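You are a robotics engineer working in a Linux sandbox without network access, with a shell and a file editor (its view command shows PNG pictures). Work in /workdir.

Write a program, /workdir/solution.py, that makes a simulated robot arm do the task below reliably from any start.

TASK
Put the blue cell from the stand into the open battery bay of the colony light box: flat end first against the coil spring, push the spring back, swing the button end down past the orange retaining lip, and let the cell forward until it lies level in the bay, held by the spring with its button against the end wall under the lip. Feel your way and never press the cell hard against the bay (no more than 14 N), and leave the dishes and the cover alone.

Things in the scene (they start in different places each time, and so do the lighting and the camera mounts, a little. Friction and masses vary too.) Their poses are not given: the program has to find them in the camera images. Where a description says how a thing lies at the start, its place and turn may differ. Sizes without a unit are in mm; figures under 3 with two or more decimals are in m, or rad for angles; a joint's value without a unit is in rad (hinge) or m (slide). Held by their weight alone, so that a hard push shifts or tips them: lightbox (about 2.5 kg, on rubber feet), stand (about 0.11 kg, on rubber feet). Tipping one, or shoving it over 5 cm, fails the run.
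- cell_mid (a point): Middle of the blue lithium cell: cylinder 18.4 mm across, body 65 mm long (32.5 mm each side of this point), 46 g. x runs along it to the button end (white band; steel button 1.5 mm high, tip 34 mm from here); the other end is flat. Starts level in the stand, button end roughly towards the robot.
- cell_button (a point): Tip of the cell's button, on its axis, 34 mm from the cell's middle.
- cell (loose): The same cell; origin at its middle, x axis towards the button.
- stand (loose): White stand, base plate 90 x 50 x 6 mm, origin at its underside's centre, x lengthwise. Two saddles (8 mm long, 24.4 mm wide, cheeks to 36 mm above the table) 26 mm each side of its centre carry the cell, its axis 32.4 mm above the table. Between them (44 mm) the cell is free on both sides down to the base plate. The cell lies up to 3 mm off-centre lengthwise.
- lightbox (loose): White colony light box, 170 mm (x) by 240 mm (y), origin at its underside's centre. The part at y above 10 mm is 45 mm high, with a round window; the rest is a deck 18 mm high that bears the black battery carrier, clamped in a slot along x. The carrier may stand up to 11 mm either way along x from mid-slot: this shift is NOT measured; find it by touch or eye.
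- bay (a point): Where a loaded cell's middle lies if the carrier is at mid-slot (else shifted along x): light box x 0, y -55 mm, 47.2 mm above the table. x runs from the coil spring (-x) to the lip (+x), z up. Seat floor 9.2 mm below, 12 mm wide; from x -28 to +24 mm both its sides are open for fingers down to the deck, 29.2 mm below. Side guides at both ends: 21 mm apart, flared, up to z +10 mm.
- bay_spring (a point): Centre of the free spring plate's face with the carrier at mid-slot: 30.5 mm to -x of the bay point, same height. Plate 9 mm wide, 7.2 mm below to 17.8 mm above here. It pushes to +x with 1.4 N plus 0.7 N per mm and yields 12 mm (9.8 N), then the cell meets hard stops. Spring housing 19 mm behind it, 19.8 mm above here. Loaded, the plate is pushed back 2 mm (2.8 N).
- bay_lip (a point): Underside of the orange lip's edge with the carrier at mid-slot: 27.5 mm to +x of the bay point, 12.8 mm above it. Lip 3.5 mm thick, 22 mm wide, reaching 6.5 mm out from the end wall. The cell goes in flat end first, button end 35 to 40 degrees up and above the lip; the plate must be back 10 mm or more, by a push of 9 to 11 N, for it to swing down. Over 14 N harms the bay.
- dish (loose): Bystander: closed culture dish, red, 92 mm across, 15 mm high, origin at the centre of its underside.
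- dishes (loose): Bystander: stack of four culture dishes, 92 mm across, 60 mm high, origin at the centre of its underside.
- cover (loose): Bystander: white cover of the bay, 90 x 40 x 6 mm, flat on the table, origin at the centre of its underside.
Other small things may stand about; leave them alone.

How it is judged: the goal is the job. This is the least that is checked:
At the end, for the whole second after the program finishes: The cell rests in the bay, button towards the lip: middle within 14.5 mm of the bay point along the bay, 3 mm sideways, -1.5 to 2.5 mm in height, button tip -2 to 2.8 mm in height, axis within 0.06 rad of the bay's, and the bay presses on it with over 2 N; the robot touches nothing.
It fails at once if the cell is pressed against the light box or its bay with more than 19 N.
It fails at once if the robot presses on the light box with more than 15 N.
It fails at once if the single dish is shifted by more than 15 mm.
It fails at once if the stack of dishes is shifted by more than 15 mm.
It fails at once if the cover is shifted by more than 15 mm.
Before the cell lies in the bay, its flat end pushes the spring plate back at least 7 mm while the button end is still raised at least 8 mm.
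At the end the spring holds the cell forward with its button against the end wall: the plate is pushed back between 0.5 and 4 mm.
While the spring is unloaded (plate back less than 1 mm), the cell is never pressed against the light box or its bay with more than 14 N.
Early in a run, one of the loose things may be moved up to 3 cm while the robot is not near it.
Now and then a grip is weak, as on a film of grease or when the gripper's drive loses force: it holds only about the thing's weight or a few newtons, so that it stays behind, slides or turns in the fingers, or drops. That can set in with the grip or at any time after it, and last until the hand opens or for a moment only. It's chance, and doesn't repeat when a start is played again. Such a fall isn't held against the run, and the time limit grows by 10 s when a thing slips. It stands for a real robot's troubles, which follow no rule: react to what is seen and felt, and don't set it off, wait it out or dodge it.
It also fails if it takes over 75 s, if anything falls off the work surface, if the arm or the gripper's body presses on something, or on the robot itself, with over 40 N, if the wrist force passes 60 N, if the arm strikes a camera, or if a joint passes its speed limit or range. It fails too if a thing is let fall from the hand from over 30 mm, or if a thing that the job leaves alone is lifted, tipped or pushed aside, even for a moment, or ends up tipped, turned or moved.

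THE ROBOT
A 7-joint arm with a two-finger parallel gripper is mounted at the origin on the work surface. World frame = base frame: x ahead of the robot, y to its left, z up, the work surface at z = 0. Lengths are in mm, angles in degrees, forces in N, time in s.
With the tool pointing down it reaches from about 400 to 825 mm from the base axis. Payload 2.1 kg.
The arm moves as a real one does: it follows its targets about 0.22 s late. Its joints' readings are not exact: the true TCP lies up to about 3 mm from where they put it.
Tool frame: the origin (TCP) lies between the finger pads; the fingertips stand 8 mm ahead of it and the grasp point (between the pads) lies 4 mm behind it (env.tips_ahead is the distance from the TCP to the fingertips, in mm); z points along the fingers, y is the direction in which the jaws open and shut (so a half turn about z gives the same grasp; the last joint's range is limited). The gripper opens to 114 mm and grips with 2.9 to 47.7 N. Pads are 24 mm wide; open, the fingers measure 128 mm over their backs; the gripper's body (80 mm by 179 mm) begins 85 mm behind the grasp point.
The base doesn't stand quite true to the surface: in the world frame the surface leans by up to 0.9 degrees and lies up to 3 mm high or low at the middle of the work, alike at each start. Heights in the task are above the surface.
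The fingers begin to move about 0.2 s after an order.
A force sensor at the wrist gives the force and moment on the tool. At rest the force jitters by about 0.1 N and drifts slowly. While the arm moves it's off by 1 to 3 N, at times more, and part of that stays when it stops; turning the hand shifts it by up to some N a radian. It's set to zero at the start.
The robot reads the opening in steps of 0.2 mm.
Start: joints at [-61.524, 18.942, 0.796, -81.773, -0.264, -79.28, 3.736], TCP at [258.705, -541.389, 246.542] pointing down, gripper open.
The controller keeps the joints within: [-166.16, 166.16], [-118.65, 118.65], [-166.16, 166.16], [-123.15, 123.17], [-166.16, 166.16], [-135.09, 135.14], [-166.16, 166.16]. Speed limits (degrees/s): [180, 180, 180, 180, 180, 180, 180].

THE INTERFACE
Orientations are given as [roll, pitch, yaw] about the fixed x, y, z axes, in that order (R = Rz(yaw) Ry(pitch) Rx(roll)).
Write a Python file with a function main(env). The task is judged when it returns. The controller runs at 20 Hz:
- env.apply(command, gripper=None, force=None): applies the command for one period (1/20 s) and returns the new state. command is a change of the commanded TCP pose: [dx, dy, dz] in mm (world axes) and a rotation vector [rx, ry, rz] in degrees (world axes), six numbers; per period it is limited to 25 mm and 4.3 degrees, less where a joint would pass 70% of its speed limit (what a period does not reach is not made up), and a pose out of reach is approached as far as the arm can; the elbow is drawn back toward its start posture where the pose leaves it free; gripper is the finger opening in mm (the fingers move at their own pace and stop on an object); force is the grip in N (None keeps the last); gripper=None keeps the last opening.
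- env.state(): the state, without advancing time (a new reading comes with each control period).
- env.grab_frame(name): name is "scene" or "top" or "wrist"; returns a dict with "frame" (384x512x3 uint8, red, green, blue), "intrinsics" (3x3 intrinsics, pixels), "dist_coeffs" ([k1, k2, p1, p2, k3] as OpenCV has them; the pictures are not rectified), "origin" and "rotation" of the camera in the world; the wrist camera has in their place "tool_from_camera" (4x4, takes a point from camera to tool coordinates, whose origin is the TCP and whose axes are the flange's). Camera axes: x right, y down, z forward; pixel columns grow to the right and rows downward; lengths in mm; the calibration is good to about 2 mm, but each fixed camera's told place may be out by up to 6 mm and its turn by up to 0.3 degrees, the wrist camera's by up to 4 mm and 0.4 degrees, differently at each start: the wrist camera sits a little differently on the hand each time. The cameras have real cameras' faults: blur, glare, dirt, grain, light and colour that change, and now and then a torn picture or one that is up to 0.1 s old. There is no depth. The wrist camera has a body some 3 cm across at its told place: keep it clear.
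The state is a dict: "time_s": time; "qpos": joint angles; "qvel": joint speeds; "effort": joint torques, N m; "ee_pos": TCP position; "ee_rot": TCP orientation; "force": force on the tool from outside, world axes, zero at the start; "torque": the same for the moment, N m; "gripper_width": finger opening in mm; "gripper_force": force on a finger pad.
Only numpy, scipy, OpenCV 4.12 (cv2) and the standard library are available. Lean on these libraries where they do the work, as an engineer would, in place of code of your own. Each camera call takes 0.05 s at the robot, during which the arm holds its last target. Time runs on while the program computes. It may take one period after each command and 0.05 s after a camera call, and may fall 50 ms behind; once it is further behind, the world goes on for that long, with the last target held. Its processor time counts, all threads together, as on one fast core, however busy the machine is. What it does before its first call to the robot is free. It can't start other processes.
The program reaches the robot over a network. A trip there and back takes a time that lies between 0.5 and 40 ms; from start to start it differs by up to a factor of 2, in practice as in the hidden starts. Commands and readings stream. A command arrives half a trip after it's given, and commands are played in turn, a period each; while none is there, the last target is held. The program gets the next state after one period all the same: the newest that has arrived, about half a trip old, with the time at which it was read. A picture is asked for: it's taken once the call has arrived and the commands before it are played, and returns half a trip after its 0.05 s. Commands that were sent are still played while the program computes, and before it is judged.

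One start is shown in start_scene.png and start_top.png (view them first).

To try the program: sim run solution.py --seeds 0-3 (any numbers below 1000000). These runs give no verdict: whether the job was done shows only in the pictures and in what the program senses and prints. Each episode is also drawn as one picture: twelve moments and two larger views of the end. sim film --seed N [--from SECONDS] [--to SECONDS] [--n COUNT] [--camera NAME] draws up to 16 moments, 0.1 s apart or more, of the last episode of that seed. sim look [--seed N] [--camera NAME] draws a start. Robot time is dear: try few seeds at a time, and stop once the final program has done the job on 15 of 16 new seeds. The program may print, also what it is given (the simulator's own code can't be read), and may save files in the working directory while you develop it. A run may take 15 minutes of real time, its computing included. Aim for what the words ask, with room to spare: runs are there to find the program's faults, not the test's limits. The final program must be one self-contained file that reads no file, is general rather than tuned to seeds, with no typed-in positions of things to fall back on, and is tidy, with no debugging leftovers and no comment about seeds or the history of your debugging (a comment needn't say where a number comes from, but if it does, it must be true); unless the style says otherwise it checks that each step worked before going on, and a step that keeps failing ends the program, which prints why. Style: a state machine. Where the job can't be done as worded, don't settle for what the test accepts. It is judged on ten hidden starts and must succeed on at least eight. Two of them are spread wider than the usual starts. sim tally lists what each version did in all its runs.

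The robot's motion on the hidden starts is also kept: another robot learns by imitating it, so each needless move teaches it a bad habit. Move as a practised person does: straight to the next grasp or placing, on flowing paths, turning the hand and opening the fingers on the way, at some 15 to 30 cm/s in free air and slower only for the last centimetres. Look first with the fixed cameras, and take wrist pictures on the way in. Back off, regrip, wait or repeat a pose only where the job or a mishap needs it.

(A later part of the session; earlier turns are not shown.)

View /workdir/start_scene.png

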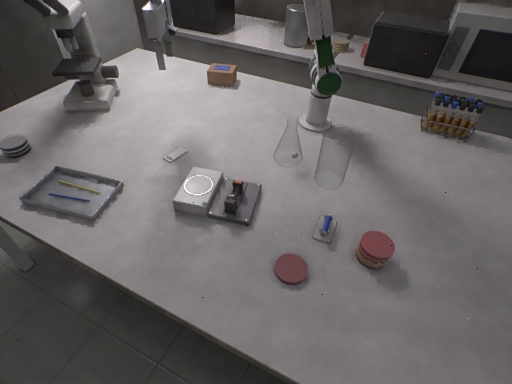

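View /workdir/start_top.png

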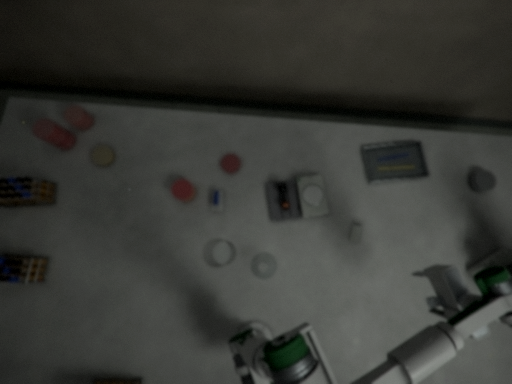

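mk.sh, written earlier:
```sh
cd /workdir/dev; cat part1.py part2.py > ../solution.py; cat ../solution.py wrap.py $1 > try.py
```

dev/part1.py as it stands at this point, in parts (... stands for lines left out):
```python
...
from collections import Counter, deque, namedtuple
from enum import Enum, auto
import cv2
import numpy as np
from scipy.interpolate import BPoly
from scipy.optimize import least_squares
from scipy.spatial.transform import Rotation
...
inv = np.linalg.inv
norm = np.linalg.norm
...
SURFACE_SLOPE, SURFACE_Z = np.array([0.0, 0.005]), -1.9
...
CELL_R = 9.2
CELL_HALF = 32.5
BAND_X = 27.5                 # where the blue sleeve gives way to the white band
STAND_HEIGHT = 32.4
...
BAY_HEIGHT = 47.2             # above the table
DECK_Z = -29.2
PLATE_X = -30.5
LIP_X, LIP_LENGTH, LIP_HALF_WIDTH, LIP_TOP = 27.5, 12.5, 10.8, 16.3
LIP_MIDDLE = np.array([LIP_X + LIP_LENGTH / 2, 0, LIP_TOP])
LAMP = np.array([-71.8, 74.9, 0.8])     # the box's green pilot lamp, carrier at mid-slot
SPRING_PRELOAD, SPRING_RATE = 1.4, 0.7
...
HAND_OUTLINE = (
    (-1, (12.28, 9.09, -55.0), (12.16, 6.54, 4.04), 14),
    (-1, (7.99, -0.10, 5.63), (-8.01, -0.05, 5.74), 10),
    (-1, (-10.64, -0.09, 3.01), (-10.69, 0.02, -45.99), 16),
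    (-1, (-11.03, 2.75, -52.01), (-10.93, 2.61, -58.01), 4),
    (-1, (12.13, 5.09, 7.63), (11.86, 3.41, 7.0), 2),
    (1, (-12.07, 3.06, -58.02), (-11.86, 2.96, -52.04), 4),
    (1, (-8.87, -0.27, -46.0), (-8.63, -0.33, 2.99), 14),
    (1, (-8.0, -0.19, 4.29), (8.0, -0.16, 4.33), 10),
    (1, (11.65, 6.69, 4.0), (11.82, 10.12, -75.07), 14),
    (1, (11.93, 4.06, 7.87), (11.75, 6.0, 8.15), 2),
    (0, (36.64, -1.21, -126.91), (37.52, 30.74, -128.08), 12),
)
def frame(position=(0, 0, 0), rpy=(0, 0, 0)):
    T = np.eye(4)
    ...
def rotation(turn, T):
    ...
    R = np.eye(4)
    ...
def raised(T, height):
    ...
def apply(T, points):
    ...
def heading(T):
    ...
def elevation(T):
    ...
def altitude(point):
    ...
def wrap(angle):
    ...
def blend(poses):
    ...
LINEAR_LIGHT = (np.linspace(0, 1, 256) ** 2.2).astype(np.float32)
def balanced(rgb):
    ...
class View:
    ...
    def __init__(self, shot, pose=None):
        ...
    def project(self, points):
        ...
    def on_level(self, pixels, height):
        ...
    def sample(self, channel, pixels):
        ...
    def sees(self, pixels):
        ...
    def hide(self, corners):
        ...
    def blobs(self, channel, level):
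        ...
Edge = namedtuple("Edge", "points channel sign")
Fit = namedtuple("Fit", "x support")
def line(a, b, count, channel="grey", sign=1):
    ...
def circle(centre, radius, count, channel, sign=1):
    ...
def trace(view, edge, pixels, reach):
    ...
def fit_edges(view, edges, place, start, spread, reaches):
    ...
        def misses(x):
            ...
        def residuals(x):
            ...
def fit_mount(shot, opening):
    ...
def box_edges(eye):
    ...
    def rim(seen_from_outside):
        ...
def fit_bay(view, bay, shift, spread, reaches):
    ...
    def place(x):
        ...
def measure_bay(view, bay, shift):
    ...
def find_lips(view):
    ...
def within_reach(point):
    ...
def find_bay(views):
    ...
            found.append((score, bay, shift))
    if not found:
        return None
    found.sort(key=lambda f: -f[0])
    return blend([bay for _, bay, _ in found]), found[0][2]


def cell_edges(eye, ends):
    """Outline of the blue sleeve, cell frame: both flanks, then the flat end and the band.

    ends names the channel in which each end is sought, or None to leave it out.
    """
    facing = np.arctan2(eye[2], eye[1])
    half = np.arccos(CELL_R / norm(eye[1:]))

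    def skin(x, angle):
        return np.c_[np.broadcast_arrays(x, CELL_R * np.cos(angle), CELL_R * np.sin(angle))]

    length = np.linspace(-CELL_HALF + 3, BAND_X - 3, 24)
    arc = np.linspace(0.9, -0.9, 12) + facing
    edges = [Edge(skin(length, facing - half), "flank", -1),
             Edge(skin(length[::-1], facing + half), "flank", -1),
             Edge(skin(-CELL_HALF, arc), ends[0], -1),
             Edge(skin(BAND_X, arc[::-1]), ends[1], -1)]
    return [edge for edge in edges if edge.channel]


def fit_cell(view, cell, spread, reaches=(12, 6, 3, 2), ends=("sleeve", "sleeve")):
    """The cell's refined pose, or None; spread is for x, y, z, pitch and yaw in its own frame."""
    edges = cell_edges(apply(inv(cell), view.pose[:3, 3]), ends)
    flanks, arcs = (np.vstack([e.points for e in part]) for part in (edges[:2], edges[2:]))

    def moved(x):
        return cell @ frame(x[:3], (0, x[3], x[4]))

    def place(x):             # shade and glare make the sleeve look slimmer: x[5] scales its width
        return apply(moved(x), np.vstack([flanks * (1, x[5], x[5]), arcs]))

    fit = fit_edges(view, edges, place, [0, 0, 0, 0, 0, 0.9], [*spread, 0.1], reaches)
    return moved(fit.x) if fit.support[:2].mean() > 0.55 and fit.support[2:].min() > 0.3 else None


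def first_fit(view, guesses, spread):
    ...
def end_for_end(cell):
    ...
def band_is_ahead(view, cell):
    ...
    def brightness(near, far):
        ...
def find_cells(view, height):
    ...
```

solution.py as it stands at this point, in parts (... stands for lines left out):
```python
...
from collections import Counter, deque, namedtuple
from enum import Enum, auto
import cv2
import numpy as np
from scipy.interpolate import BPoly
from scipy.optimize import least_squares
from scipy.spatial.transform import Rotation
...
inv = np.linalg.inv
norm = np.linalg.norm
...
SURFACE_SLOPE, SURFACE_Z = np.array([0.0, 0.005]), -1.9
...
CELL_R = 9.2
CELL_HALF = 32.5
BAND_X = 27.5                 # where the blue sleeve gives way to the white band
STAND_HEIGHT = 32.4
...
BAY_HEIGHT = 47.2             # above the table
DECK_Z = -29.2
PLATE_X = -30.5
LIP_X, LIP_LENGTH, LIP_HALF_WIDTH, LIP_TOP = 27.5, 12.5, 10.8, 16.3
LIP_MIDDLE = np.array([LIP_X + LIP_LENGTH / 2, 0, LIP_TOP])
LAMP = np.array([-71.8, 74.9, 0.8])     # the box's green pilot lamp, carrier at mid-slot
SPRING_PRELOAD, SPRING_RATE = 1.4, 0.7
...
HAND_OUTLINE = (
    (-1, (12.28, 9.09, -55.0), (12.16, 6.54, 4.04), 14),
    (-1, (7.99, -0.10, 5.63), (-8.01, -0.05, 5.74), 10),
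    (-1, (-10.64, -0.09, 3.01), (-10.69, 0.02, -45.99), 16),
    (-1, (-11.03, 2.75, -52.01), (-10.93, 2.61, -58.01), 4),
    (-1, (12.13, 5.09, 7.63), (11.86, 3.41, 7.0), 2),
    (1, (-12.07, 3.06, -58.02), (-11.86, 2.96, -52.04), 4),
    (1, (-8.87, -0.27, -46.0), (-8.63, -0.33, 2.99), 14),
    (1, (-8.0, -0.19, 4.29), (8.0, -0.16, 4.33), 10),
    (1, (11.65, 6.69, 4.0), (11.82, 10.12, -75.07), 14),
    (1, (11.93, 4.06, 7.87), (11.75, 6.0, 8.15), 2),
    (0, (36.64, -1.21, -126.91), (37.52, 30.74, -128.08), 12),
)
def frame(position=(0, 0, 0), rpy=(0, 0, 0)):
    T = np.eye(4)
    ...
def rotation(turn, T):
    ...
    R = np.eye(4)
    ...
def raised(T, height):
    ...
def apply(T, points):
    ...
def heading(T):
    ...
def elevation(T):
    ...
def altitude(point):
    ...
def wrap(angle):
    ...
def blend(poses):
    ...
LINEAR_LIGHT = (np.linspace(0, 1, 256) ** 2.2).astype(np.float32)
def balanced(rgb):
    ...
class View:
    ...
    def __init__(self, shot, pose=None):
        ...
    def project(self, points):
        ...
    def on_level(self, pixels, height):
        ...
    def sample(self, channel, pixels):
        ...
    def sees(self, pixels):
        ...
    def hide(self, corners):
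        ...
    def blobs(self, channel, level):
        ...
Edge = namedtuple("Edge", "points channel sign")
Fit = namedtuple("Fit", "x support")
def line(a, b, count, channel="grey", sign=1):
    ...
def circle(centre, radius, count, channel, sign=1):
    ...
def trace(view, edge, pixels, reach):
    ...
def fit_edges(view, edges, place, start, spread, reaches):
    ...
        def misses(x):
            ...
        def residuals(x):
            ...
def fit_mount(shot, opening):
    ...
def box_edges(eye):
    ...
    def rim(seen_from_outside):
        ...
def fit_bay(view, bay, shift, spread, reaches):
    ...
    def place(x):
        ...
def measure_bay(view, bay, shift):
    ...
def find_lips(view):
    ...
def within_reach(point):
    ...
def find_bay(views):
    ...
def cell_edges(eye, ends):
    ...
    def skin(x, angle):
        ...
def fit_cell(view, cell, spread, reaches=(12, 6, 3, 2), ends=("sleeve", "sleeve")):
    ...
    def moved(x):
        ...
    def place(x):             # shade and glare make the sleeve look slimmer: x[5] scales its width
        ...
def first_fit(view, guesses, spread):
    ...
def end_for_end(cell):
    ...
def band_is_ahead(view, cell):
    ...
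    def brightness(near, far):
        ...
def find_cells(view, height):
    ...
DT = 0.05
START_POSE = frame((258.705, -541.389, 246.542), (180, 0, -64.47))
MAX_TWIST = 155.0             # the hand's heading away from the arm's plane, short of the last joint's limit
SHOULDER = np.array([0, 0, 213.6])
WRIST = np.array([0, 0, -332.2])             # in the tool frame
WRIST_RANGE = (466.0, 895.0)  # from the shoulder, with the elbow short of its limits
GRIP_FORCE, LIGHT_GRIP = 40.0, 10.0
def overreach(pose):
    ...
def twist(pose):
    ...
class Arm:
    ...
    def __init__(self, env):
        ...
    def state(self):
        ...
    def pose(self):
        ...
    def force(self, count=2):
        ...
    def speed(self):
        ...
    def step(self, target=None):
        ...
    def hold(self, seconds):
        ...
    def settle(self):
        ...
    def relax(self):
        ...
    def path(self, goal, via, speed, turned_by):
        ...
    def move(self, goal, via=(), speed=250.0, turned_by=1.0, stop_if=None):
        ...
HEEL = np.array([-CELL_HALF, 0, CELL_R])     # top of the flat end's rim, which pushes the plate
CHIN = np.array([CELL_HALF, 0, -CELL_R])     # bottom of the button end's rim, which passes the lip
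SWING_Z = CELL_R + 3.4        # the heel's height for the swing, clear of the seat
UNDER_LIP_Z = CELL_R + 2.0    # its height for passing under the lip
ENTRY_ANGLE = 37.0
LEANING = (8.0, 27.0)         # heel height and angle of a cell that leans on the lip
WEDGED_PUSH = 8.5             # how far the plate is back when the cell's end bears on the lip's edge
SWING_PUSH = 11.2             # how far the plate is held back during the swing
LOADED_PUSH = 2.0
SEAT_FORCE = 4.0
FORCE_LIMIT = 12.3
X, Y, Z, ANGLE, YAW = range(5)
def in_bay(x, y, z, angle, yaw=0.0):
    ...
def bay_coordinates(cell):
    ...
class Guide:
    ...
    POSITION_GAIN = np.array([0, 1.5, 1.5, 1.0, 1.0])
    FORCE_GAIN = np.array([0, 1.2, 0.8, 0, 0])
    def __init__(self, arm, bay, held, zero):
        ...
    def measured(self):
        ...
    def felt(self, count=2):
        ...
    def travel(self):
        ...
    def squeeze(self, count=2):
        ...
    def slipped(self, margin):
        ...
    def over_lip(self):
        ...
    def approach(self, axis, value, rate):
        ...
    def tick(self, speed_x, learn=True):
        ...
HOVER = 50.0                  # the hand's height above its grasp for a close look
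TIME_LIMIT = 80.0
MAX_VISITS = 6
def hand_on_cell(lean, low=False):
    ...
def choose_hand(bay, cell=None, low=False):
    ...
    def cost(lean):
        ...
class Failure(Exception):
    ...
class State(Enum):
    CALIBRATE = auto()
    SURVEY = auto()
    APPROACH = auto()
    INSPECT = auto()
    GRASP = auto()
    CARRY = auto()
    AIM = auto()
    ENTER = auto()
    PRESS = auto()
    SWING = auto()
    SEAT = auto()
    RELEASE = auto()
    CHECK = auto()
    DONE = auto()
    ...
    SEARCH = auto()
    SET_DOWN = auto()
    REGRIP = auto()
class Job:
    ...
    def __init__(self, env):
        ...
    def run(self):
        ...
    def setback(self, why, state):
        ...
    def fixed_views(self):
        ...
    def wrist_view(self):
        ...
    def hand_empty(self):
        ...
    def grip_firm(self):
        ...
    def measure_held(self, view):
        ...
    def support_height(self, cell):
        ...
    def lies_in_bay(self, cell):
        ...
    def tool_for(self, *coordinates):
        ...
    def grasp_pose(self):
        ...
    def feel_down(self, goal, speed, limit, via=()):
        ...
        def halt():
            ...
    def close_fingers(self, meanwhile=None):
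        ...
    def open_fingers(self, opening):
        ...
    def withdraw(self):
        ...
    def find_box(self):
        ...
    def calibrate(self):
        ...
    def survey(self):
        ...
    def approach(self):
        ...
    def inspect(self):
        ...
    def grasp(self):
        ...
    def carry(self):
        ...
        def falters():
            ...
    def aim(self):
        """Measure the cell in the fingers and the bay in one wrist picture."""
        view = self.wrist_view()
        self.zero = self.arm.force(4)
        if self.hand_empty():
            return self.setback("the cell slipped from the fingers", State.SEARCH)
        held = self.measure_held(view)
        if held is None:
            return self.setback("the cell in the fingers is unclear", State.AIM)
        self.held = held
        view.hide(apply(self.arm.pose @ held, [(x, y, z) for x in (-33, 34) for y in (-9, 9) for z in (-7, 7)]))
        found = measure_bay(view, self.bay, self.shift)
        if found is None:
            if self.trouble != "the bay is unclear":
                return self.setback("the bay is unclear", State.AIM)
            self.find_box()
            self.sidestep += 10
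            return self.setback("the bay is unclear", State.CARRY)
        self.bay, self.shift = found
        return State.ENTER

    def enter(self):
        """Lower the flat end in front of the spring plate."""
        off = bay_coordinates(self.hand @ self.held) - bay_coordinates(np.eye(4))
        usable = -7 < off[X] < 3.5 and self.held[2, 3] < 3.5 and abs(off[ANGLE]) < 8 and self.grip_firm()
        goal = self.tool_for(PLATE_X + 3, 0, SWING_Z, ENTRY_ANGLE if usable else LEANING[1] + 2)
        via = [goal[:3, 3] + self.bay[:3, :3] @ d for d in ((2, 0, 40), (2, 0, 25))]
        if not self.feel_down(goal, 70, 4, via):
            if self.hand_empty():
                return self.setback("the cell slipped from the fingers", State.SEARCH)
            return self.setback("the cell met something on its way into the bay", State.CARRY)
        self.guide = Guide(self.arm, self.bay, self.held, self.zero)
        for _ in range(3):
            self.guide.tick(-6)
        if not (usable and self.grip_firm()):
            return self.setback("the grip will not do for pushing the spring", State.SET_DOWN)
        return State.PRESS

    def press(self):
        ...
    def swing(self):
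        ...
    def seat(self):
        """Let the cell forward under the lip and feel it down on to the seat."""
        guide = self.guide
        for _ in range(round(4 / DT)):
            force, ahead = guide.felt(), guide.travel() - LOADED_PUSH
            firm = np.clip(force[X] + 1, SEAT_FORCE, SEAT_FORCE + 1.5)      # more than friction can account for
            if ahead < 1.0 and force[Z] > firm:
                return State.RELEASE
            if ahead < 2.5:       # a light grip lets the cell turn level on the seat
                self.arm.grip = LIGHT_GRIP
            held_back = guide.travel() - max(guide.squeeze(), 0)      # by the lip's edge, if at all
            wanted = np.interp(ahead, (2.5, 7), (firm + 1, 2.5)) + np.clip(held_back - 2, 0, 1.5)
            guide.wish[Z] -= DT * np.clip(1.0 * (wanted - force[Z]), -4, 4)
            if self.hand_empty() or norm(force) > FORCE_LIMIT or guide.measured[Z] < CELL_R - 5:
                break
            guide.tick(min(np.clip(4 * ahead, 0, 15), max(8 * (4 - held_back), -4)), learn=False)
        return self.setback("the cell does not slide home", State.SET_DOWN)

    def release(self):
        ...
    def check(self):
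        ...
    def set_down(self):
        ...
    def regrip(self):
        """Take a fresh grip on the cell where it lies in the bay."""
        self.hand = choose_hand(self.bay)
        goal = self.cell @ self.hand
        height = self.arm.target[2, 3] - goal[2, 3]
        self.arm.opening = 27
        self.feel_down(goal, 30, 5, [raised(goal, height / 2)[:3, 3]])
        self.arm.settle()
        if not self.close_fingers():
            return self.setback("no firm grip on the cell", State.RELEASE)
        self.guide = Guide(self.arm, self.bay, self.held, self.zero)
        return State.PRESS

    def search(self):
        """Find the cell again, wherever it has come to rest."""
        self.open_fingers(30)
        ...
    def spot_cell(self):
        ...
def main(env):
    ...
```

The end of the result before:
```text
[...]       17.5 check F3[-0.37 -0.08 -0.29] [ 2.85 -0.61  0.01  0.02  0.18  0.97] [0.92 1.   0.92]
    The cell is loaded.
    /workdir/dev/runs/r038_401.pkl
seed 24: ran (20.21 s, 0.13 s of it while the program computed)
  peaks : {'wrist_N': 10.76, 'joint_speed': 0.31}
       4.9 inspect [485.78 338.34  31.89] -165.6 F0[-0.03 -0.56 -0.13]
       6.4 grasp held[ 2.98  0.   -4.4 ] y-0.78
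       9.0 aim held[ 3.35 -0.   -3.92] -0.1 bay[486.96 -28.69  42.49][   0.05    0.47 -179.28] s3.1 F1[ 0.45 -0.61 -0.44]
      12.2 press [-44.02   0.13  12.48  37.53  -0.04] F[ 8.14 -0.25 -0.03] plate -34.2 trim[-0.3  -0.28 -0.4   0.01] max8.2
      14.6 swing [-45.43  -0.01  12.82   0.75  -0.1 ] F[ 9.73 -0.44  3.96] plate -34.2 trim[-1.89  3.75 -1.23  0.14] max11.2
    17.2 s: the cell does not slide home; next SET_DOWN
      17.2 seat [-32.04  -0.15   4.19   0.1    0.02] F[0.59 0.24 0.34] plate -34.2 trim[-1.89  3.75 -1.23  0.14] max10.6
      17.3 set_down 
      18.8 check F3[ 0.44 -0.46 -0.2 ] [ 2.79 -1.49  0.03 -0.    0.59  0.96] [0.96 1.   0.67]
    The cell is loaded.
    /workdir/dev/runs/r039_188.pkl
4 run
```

```bash
cd /workdir/dev && cat pics.py ov.py show.py; python3 pics.py 36; python3 show.py 39 14
```

View /workdir/dev/raw.png

View /workdir/dev/p.png

```text
from show import *
log,pics,note=load(int(sys.argv[1]))
ims=[cv2.resize(f['frame'],None,fx=1.8,fy=1.8,interpolation=cv2.INTER_CUBIC) for n,f,s in pics if n=='wrist'][1:]
while len(ims)%2: ims.append(ims[0]*0)
cv2.imwrite('raw.png',np.vstack([np.hstack(ims[i:i+2]) for i in range(0,len(ims),2)])[...,::-1])
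from show import *
import sys
sys.path.insert(0,'..')
import solution as S
np.set_printoptions(suppress=True,precision=2,linewidth=190)
class FakeEnv:
    def __init__(s,f,st): s.f=f;s.st=st
    def state(s): return s.st
    def grab_frame(s,n): return s.f
def job(k,name,i=0):
    log,pics,note=load(k);st=note['states'];idx=[j for j,s in enumerate(st) if s[0]==name]
    if len(idx)<=i: return None
    j=idx[i];f,s=[(f,s) for n,f,s in pics if n=='wrist' and s['time_s']>st[j][1]+1e-6][0]
    J=S.Job(FakeEnv(f,s));J.mount=S.fit_mount(pics[0][1],113.56);p=st[j-1];J.bay,J.held,J.shift,J.cell=p[2:6];J.stand=J.cell;J.hand=S.hand_on_cell(15);J.find_box=lambda:None
    return J,f,note
rec=[];_fe=S.fit_edges
def fe(view,edges,place,*a):
    r=_fe(view,edges,place,*a);import copy;vv=copy.copy(view);vv.hidden=view.hidden.copy();rec.append((vv,edges,place(r.x),r));return r
S.fit_edges=fe
def picture(f,which,crop,z):
    im=cv2.resize((255*np.clip(f['frame']/np.percentile(f['frame'],95),0,1)**.7).astype(np.uint8),None,fx=z,fy=z,interpolation=cv2.INTER_CUBIC)
    v,E,P,r=rec[which];print(r.x,r.support)
    for e,uv in zip(E,np.split(v.project(P),np.cumsum([len(e.points) for e in E])[:-1])):
        h,n,ok=S.trace(v,e,uv,4)
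        for p in uv: cv2.circle(im,tuple(((p+.5)*z).astype(int)),1,(255,0,0),-1)
        for p in h[ok]: cv2.circle(im,tuple(((p+.5)*z).astype(int)),1,(0,255,0),-1)
    a,b,c,d=[x*z for x in crop];return im[a:b,c:d,::-1]
if __name__=='__main__':
    A=[];B=[]
    for k in (7,13):
        J,f,_=job(k,'aim');J.aim();A.append(picture(f,-1,(0,300,110,510),2))
    for k,n in ((12,'inspect'),(9,'check'),(10,'check'),(8,'check')):
        J,f,_=job(k,n);getattr(J,n)();B.append(picture(f,-1,(160,310,175,275),4))
    cv2.imwrite('p.png',np.vstack([np.hstack(A),np.hstack(B)]))
import sys,pickle,glob
from util import plot
from part1 import *
def load(k): return pickle.load(open(glob.glob('/workdir/dev/runs/r%03d_*'%k)[0],'rb'))
if __name__=='__main__':
  log,pics,note=load(int(sys.argv[1]));t0=float(sys.argv[2]);t1=float(sys.argv[3]) if len(sys.argv)>3 else 999
  T=frame((258.705, -541.389, 246.542), (180, 0, -64.47));rows=[];B=note['bay'];H=note['held']
  for c,g,f,s in log:
    T=T.copy();T[:3,3]+=c[:3];T[:3,:3]=Rotation.from_rotvec(c[3:],degrees=True).as_matrix()@T[:3,:3]
    C=inv(B)@T@H;M=inv(B)@frame(s['ee_pos'],s['ee_rot'])@H
    rows.append([s['time_s'],*apply(C,(-32.5,0,9.2)),elevation(C),*apply(M,(-32.5,0,9.2)),elevation(M),*(s['force']@B[:3,:3]),s['gripper_width'],s['gripper_force'],*(s['torque']@B[:3,:3])])
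  A=np.array(rows);A=A[(A[:,0]>t0)&(A[:,0]<t1)];t=A[:,0]
  plot('p.png',[('x',t,np.clip(A[:,[1,5]],-54,-20)),('y, z-10',t,np.clip(A[:,[2,6,3,7]]-[0,0,10,10],-5,5)),('angle',t,A[:,[4,8]]),('F',t,A[:,9:12]),('w,gf',t,A[:,12:14])],H=230)
```

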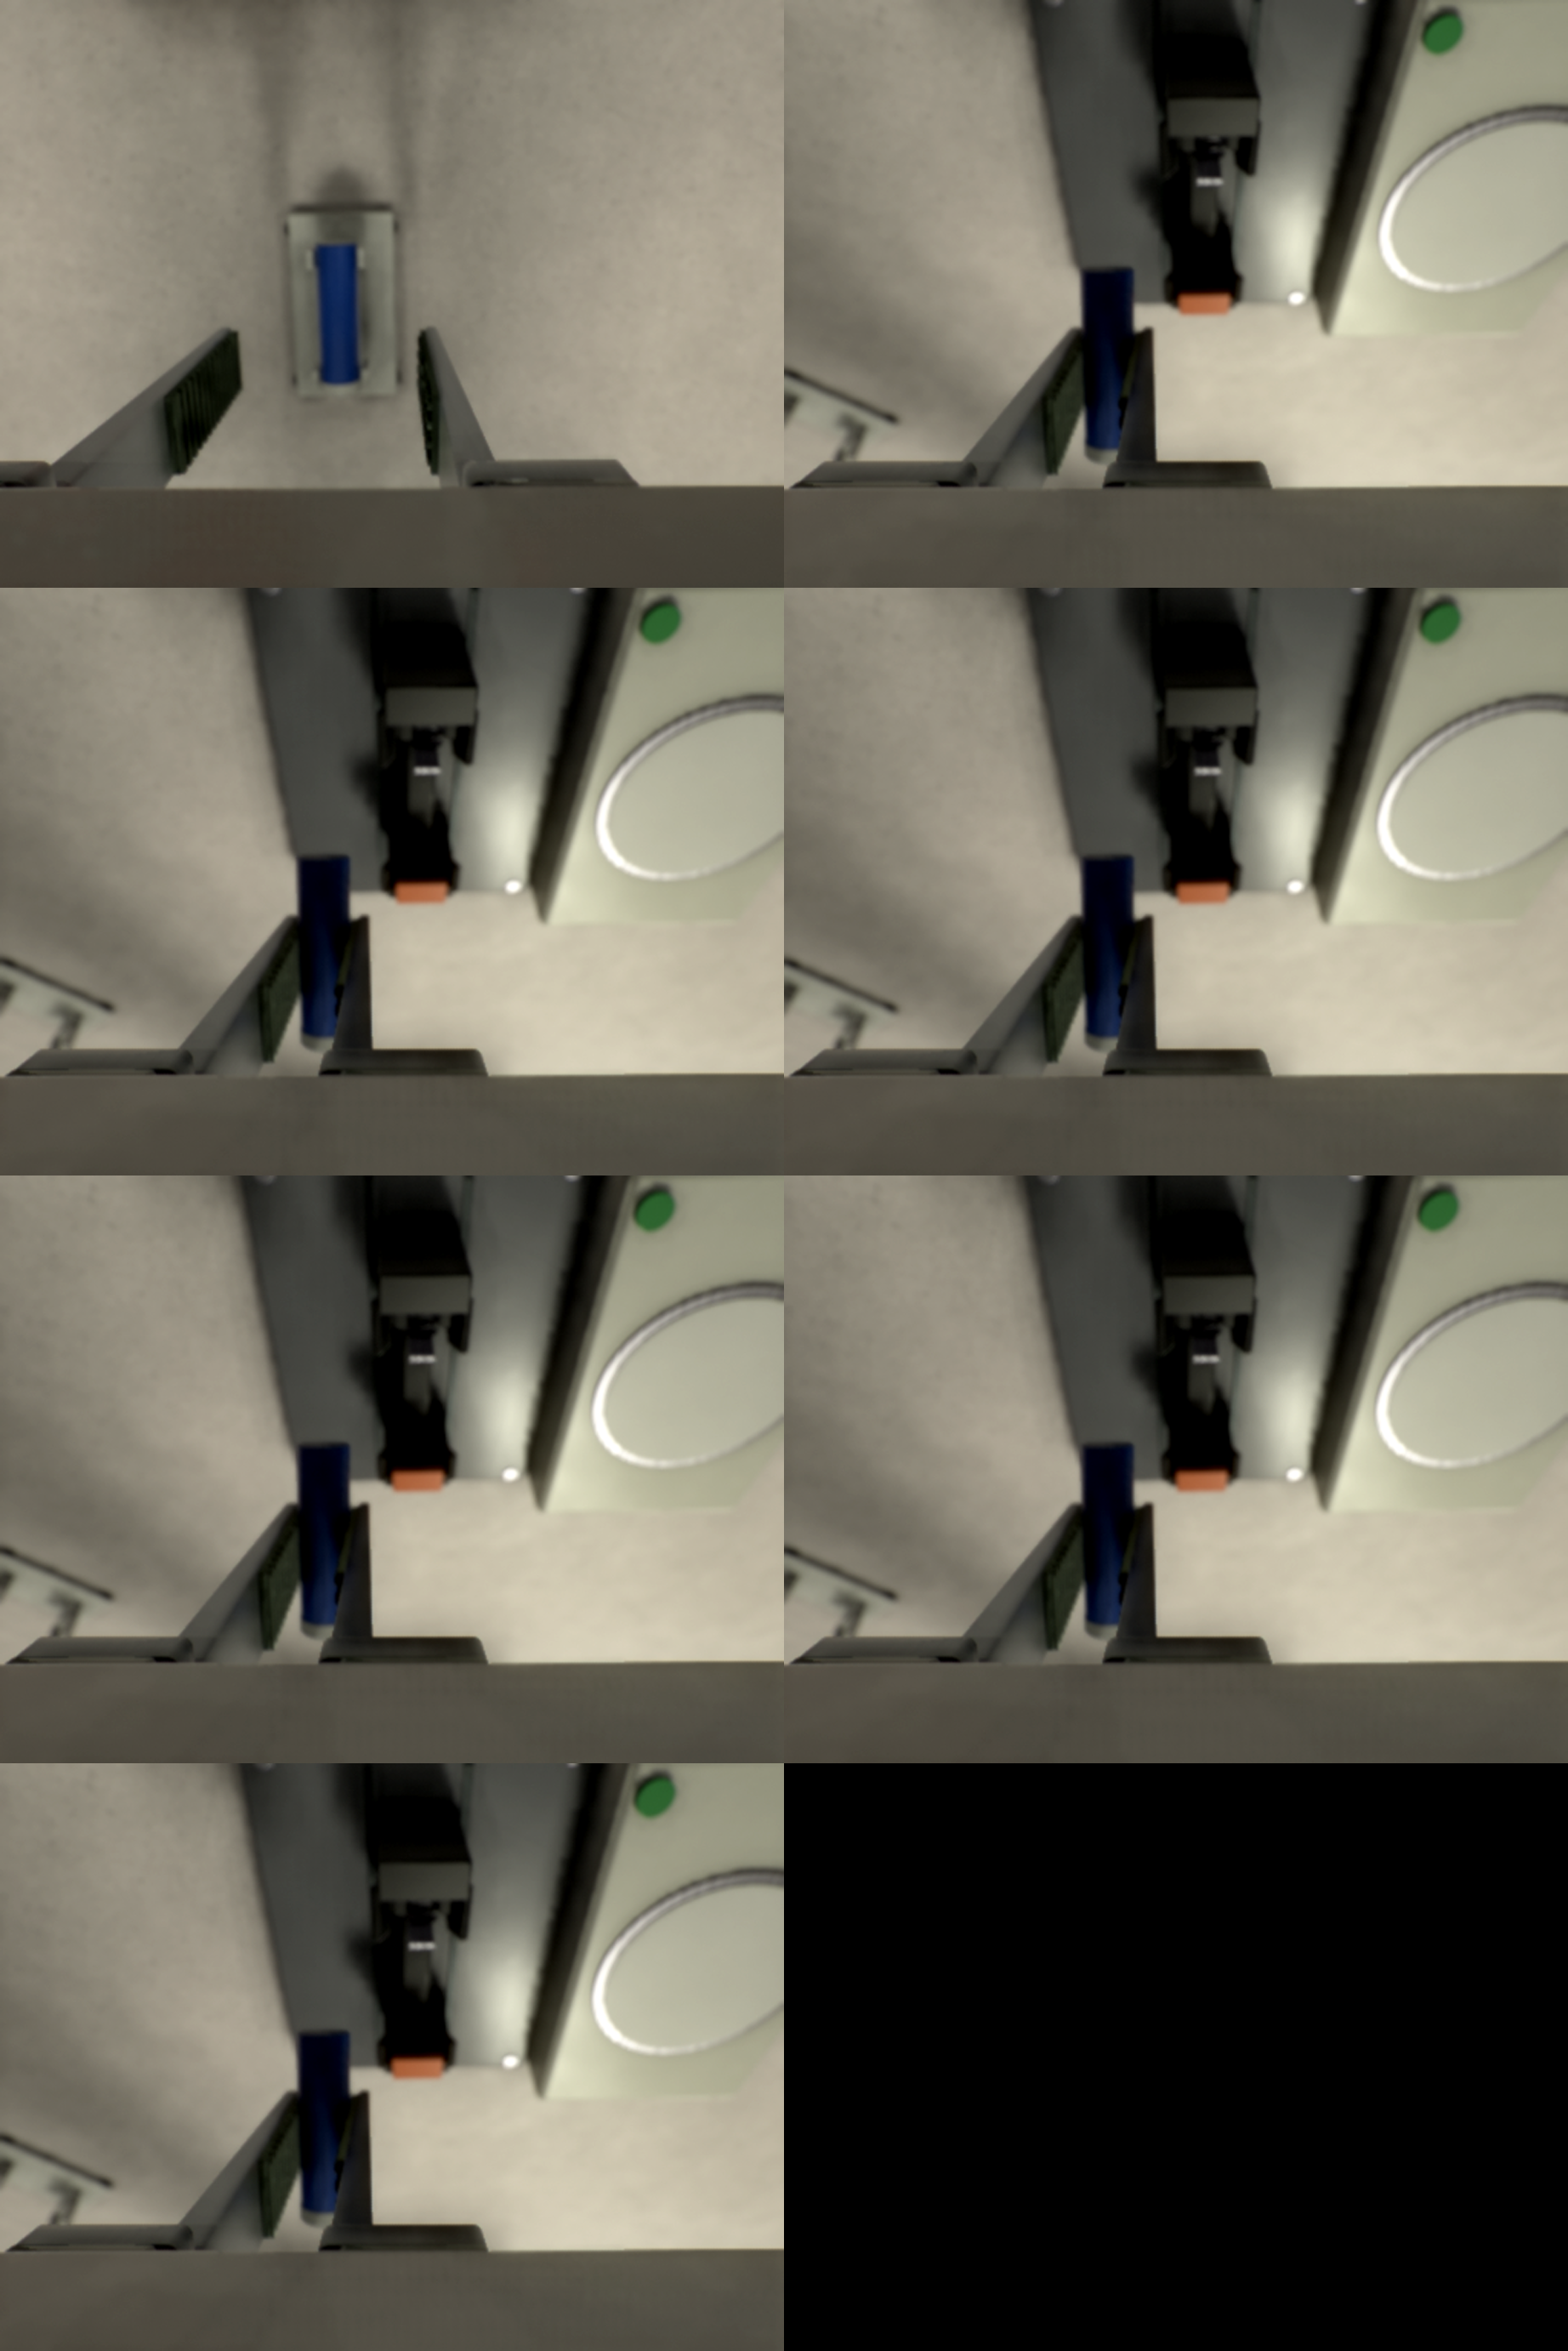

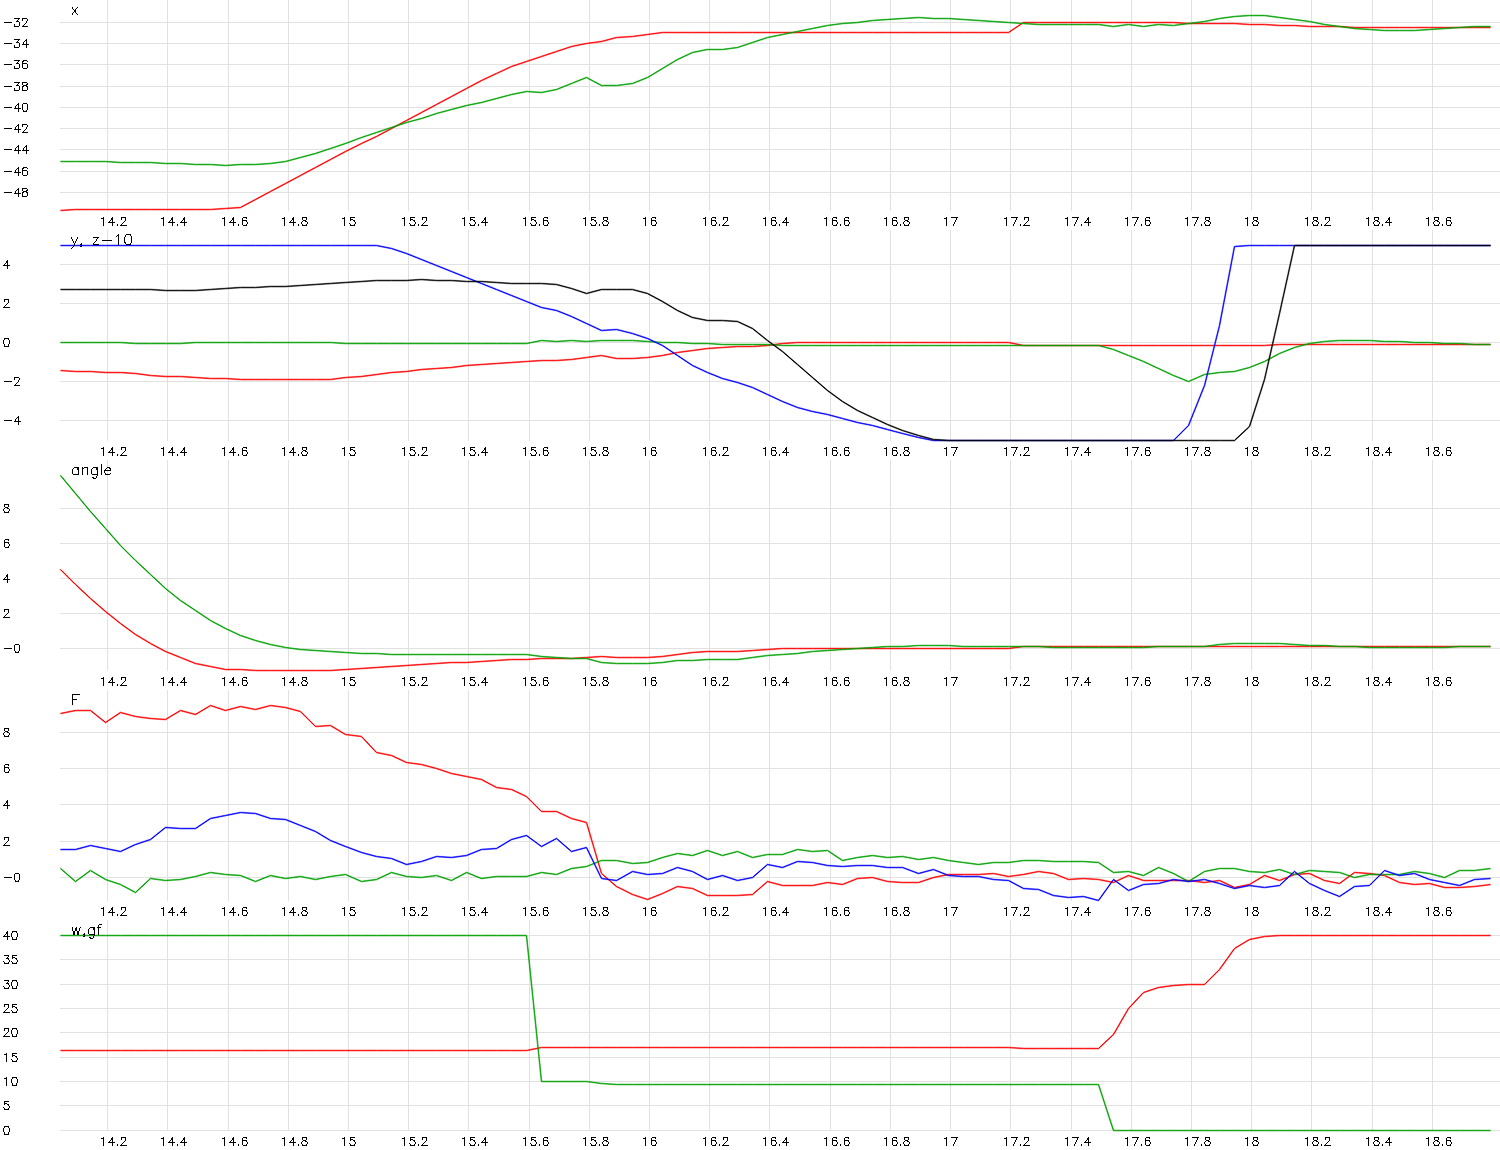

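```bash
cd /workdir/dev && cat > t9.py <<'E'
from ov import *
import glob
for k in range(len(glob.glob('runs/*.pkl'))):
    try: r=job(k,'aim')
    except Exception as e: continue
    if not r: continue
    J,f,_=r
    if J.hand_empty() or J.held is None: continue
    v=J.wrist_view();ex=J.arm.pose@J.held;o=''
    for ends in (("sleeve","sleeve"),("blue","sleeve"),("blue","blue")):
        S.fit_cell(v,ex,[4,.5,2,3,.3],(6,3,2),ends);r=rec[-1][3];o+=' | %s %s'%(r.x[[0,2,3]].round(1),r.support.round(1))
    print(k,o)
E
python3 t9.py
```

```text
3  | [ 0.6 -1.4  1.4] [0.8 1.  1.  1. ] | [ 0.7 -1.7  0.8] [0.9 1.  1.  1. ] | [ 0.3 -4.1  1.8] [0.9 1.  1.  1. ]
4  | [ 0.6 -1.1  0.7] [1. 1. 1. 1.] | [ 0.9 -1.9 -0.3] [1. 1. 1. 1.] | [ 0.7 -3.9  0.1] [1. 1. 1. 1.]
5  | [ 0.1 -1.8  2.1] [1. 1. 1. 1.] | [ 0.4 -2.6  1.8] [1. 1. 1. 1.] | [ 0.  -4.8  2.7] [1. 1. 1. 1.]
6  | [-0.5 -1.5 -3.6] [1.  1.  0.5 1. ] | [ 0.3 -4.3 -2.1] [1.  0.8 1.  1. ] | [-0.3 -5.6  2.7] [1.  0.6 1.  1. ]
7  | [ 0.4 -0.4 -0.9] [1. 1. 1. 1.] | [ 0.9 -1.9  0.4] [1. 1. 1. 1.] | [ 0.6 -3.8  1.5] [1. 1. 1. 1.]
8  | [-0.2  1.  -0.4] [1. 1. 1. 1.] | [ 0.4 -1.  -0.1] [1. 1. 1. 1.] | [ 0.2 -2.3  0.4] [1. 1. 1. 1.]
9  | [-0.6  1.1 -1.6] [1.  1.  0.5 1. ] | [ 0.3 -1.9  0. ] [1. 1. 1. 1.] | [-0.1 -3.9  1.4] [1.  0.9 1.  1. ]
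10  | [ 0.7 -1.3  1.1] [1. 1. 1. 1.] | [ 0.5 -0.9  0.6] [1. 1. 1. 1.] | [ 0.2 -3.   1.5] [1. 1. 1. 1.]
11  | [-0.4  1.3 -0.1] [1.  1.  0.8 1. ] | [ 0.6 -1.8  0.9] [1. 1. 1. 1.] | [ 0.3 -3.5  1.7] [1. 1. 1. 1.]
12  | [ 0.2 -0.7  0.5] [1. 1. 1. 1.] | [ 0.3 -1.  -0.1] [1. 1. 1. 1.] | [ 0.1 -2.7  0.3] [1. 1. 1. 1.]
13  | [-0.5  1.  -0.2] [1. 1. 1. 1.] | [-0.1 -0.3  0.8] [1. 1. 1. 1.] | [-0.3 -1.8  1.7] [1. 1. 1. 1.]
14  | [ 0.6 -1.5  0.8] [1.  0.9 1.  1. ] | [ 0.6 -1.4  0.6] [1.  0.9 1.  1. ] | [ 0.3 -3.4  1.4] [1. 1. 1. 1.]
15  | [ 0.2  0.6 -1.3] [1.  1.  0.8 1. ] | [ 0.8 -1.6  0.1] [1. 1. 1. 1.] | [ 0.6 -3.6  1.1] [1. 1. 1. 1.]
16  | [-0.6  0.5 -2. ] [1.  1.  0.5 1. ] | [ 0.3 -2.7 -0.3] [1.  0.9 1.  1. ] | [-0.1 -4.3  2.4] [1.  0.8 1.  1. ]
17  | [-0.6  0.3 -1. ] [1. 1. 1. 1.] | [-0.1 -1.4 -0.1] [1. 1. 1. 1.] | [-0.4 -2.7  1.5] [1. 1. 1. 1.]
18  | [-0.  -3.8  1.2] [1. 1. 1. 1.] | [ 0.2 -4.4  0.8] [1. 1. 1. 1.] | [-0.1 -6.2  1.6] [1. 1. 1. 1.]
19  | [ 0.5 -1.2 -1.3] [1. 1. 1. 1.] | [ 0.3 -0.7 -1.6] [1. 1. 1. 1.] | [ 0.1 -2.5 -1.4] [1. 1. 1. 1.]
20  | [ 0.2 -0.9  0.8] [1. 1. 1. 1.] | [ 0.1 -0.8  1. ] [1. 1. 1. 1.] | [-0.1 -1.9  1.6] [1. 1. 1. 1.]
21  | [-0.1 -0.   0. ] [1.  0.9 1.  1. ] | [ 0.3 -1.4  0. ] [1.  0.9 1.  1. ] | [ 0.  -3.6  0.5] [1.  0.9 1.  1. ]
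22  | [-0.2 -2.1 -4.3] [1.  0.9 1.  1. ] | [-0.2 -1.8 -5.7] [1.  0.9 1.  1. ] | [-0.5 -4.4 -3.9] [1.  0.9 1.  1. ]
23  | [ 0.1 -1.2  0.7] [0.9 1.  1.  1. ] | [ 0.2 -1.6  0.4] [0.9 1.  1.  1. ] | [ 0.1 -3.3  0.8] [0.9 1.  1.  1. ]
24  | [ 0.5 -1.2 -1.6] [1. 1. 1. 1.] | [ 0.4 -0.8 -2.4] [1. 1. 1. 1.] | [ 0.2 -2.7 -1.7] [1. 1. 1. 1.]
25  | [ 0.4 -1.4 -0.6] [1.  0.9 1.  1. ] | [ 0.3 -0.9 -1.1] [1.  0.9 1.  1. ] | [ 0.1 -2.7 -0.9] [1. 1. 1. 1.]
26  | [ 0.3 -1.   0.2] [1. 1. 1. 1.] | [ 0.2 -0.9  0.5] [1. 1. 1. 1.] | [ 0.  -2.3  1.5] [1. 1. 1. 1.]
27  | [-0.2 -0.4  0.2] [1.  0.9 1.  1. ] | [ 0.2 -1.7  0.2] [1.  0.9 1.  1. ] | [-0.  -3.8  0.6] [1.  0.9 1.  1. ]
28  | [-0.6 -1.5  0.6] [1. 1. 1. 1.] | [-0.7 -1.2  0.5] [1. 1. 1. 1.] | [-0.9 -2.5  1.4] [1. 1. 1. 1.]
29  | [-0.4  1.6 -0.3] [1.  0.9 1.  1. ] | [ 0.3 -0.8  0.5] [1. 1. 1. 1.] | [ 0.1 -2.7  1.6] [1.  0.8 1.  1. ]
30  | [-0.1 -0.5  0.3] [1.  0.8 1.  1. ] | [ 0.2 -1.8  0.3] [1.  0.9 1.  1. ] | [ 0.  -3.9  0.7] [1.  0.8 1.  1. ]
31  | [ 1.9 -2.2 -0.1] [1.  0.9 0.8 1. ] | [ 2.1 -2.3  0.4] [1.  0.9 0.8 0.8] | [ 1.7 -3.5  2.5] [1.  0.7 0.8 1. ]
32  | [ 1.  -0.5  0.7] [1. 1. 1. 1.] | [ 0.9  0.1 -0. ] [1. 1. 1. 1.] | [ 0.6 -2.2  1. ] [1. 1. 1. 1.]
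33  | [ 0.3 -0.4 -3. ] [1. 1. 1. 1.] | [ 0.8 -2.1 -2.4] [1.  0.9 1.  1. ] | [ 0.5 -4.4 -1.7] [1. 1. 1. 1.]
34  | [ 0.1 -0.5  0.9] [1. 1. 1. 1.] | [-0.1 -0.4 -0.4] [1. 1. 1. 1.] | [-0.4 -1.9  1.7] [1.  0.9 1.  1. ]
36  | [-0.  -1.4  0.5] [0.8 0.9 0.2 1. ] | [ 0.  -1.4  1.1] [0.7 0.8 1.  1. ] | [-0.6 -1.3  3.7] [0.8 0.7 1.  1. ]
37  | [ 0.2 -0.7  1. ] [1.  1.  0.9 1. ] | [ 0.  -0.5  0.4] [1.  1.  0.6 1. ] | [-0.5 -0.7  0.9] [1.  0.9 0.8 1. ]
38  | [-0.2 -0.3  0.2] [1.  0.8 1.  1. ] | [ 0.2 -1.9  0.2] [1.  0.9 1.  1. ] | [-0.  -4.1  0.6] [1.  0.8 1.  1. ]
39  | [-0.4 -1.5  1.4] [1.  0.9 0.9 1. ] | [ 0.1 -2.8  2.5] [1.  0.9 1.  1. ] | [-0.1 -3.   3.7] [1.  0.8 1.  1. ]
```

```bash
cd /workdir/dev && python3 - <<'E'
s=open('part1.py').read()
def rep(a,b):
    global s
    assert s.count(a)==1,a
    s=s.replace(a,b)
rep('''def cell_edges(eye, ends):
    """Outline of the blue sleeve, cell frame: both flanks, then the flat end and the band.

    ends names the channel in which each end is sought, or None to leave it out.
    """''','''def cell_edges(eye, flank, ends):
    """Outline of the blue sleeve, cell frame: both flanks, then the flat end and the band.

    flank and ends name the channels in which these are sought; None leaves an end out.
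    """''')
rep('facing - half), "flank", -1)','facing - half), flank, -1)')
rep('facing + half), "flank", -1)','facing + half), flank, -1)')
rep('ends=("sleeve", "sleeve")):','ends=("sleeve", "sleeve"), flank="flank"):')
rep('view.pose[:3, 3]), ends)','view.pose[:3, 3]), flank, ends)')
rep('''    return moved(fit.x) if fit.support[:2].mean() > 0.55 and fit.support[2:].min() > 0.3 else None
''','''    if fit.support[:2].mean() > 0.55 and fit.support[2:].min() > 0.3:
        return moved(fit.x)
    if flank != "blue":       # in deep shade only the hue stands out
        return fit_cell(view, cell, spread, reaches, (ends[0] and "blue", ends[1]), "blue")
    return None
''')
open('part1.py','w').write(s)
s=open('part2.py').read()
rep('''        if held is None:
            return self.setback("the cell in the fingers is unclear", State.AIM)
        self.held = held
        view.hide(apply(self.arm.pose @ held, [''','''        if held is not None:
            self.held = held
        elif "unclear" not in self.trouble:       # after a second look, go by the grasp and by feel
            return self.setback("the cell in the fingers is unclear", State.AIM)
        view.hide(apply(self.arm.pose @ self.held, [''')
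rep('''            if self.hand_empty() or norm(force) > FORCE_LIMIT or guide.measured[Z] < CELL_R - 5:
                break
''','''            if self.hand_empty() or norm(force) > FORCE_LIMIT:
                break
            if guide.measured[Z] < CELL_R - 3.5:
                self.arm.relax()
                self.open_fingers(27)
                self.cell = self.bay @ in_bay(guide.plate - LOADED_PUSH, 0, UNDER_LIP_Z, 0)
                return self.setback("the fingers slide down the cell", State.REGRIP)
''')
rep('''        self.guide = Guide(self.arm, self.bay, self.held, self.zero)
        return State.PRESS

    def search''','''        self.guide = Guide(self.arm, self.bay, self.held, self.zero)
        if elevation(inv(self.bay) @ self.cell) > 1:
            return State.PRESS
        self.guide.plate = self.guide.measured[X] + LOADED_PUSH
        return State.SEAT

    def search''')
open('part2.py','w').write(s)
E
sh mk.sh; cat > t9.py <<'E'
from ov import *
import glob
for k in range(len(glob.glob('runs/*.pkl'))):
    try: r=job(k,'aim')
    except Exception as e: continue
    if not r: continue
    J,f,_=r
    if J.hand_empty() or J.held is None: continue
    v=J.wrist_view();ex=J.arm.pose@J.held;o=''
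    for ends in (("blue","sleeve"),):
        S.fit_cell(v,ex,[4,.5,2,3,.3],(6,3,2),ends,'blue');r=rec[-1][3];o+=' | %s %s'%(r.x[[0,2,3,5]].round(1),r.support.round(1))
    print(k,o)
E
python3 t9.py
```

```text
3  | [ 0.7 -1.4  1.5  0.9] [1. 1. 1. 1.]
4  | [ 0.9 -2.  -0.2  0.9] [1.  1.  1.  0.9]
5  | [ 0.4 -2.6  1.9  0.9] [1. 1. 1. 1.]
6  | [ 0.3 -4.2 -1.4  0.9] [1.  0.9 1.  1. ]
7  | [ 1.  -2.1 -0.4  0.9] [1. 1. 1. 1.]
8  | [ 0.4 -1.   0.   0.9] [1.  0.9 1.  1. ]
9  | [ 0.3 -2.1 -0.9  0.9] [1.  0.9 1.  1. ]
10  | [ 0.4 -0.4  1.9  0.9] [1. 1. 1. 1.]
11  | [ 0.6 -2.   0.2  0.9] [1. 1. 1. 1.]
12  | [ 0.3 -1.   0.1  0.9] [1.  0.9 1.  1. ]
13  | [-0.  -0.5  0.1  0.9] [1. 1. 1. 1.]
14  | [ 0.7 -1.7 -0.4  0.9] [0.6 1.  1.  1. ]
15  | [ 0.9 -1.7 -0.5  0.9] [1.  0.9 1.  1. ]
16  | [ 0.4 -2.9 -1.4  0.9] [1.  0.9 1.  1. ]
17  | [-0.1 -1.3  0.2  0.9] [1. 1. 1. 1.]
18  | [ 0.2 -4.4  1.   0.9] [1. 1. 1. 1.]
19  | [ 0.3 -0.5 -0.3  0.9] [1. 1. 1. 1.]
20  | [ 0.2 -1.   0.3  0.9] [0.9 1.  1.  1. ]
21  | [ 0.3 -1.5 -0.2  0.9] [1. 1. 1. 1.]
22  | [-0.3 -1.8 -4.6  0.9] [1. 1. 1. 1.]
23  | [ 0.3 -1.7  0.2  0.9] [1. 1. 1. 1.]
24  | [ 0.4 -0.6 -0.9  0.9] [1. 1. 1. 1.]
25  | [ 0.2 -0.5  0.4  0.9] [1. 1. 1. 1.]
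26  | [ 0.3 -1.1  0.1  0.9] [1. 1. 1. 1.]
27  | [ 0.2 -1.7  0.   0.9] [1. 1. 1. 1.]
28  | [-0.6 -1.4 -0.1  0.9] [0.9 1.  1.  1. ]
29  | [ 0.3 -0.7  0.9  0.9] [1. 1. 1. 1.]
30  | [ 0.2 -1.8  0.3  0.9] [1. 1. 1. 1.]
31  | [ 2.4 -3.  -0.7  0.8] [1.  0.9 0.8 0.8]
32  | [0.9 0.2 0.5 0.9] [1. 1. 1. 1.]
33  | [ 0.8 -2.2 -2.5  0.9] [1. 1. 1. 1.]
34  | [-0.1 -0.4 -0.4  0.8] [1.  0.9 1.  1. ]
36  | [ 0.2 -1.9  0.5  0.8] [1. 1. 1. 1.]
37  | [ 0.2 -1.  -0.2  0.9] [1.  1.  0.6 1. ]
38  | [ 0.2 -1.9  0.1  0.9] [1. 1. 1. 1.]
39  | [ 0.2 -2.8  2.4  0.9] [1.  0.9 1.  1. ]
```

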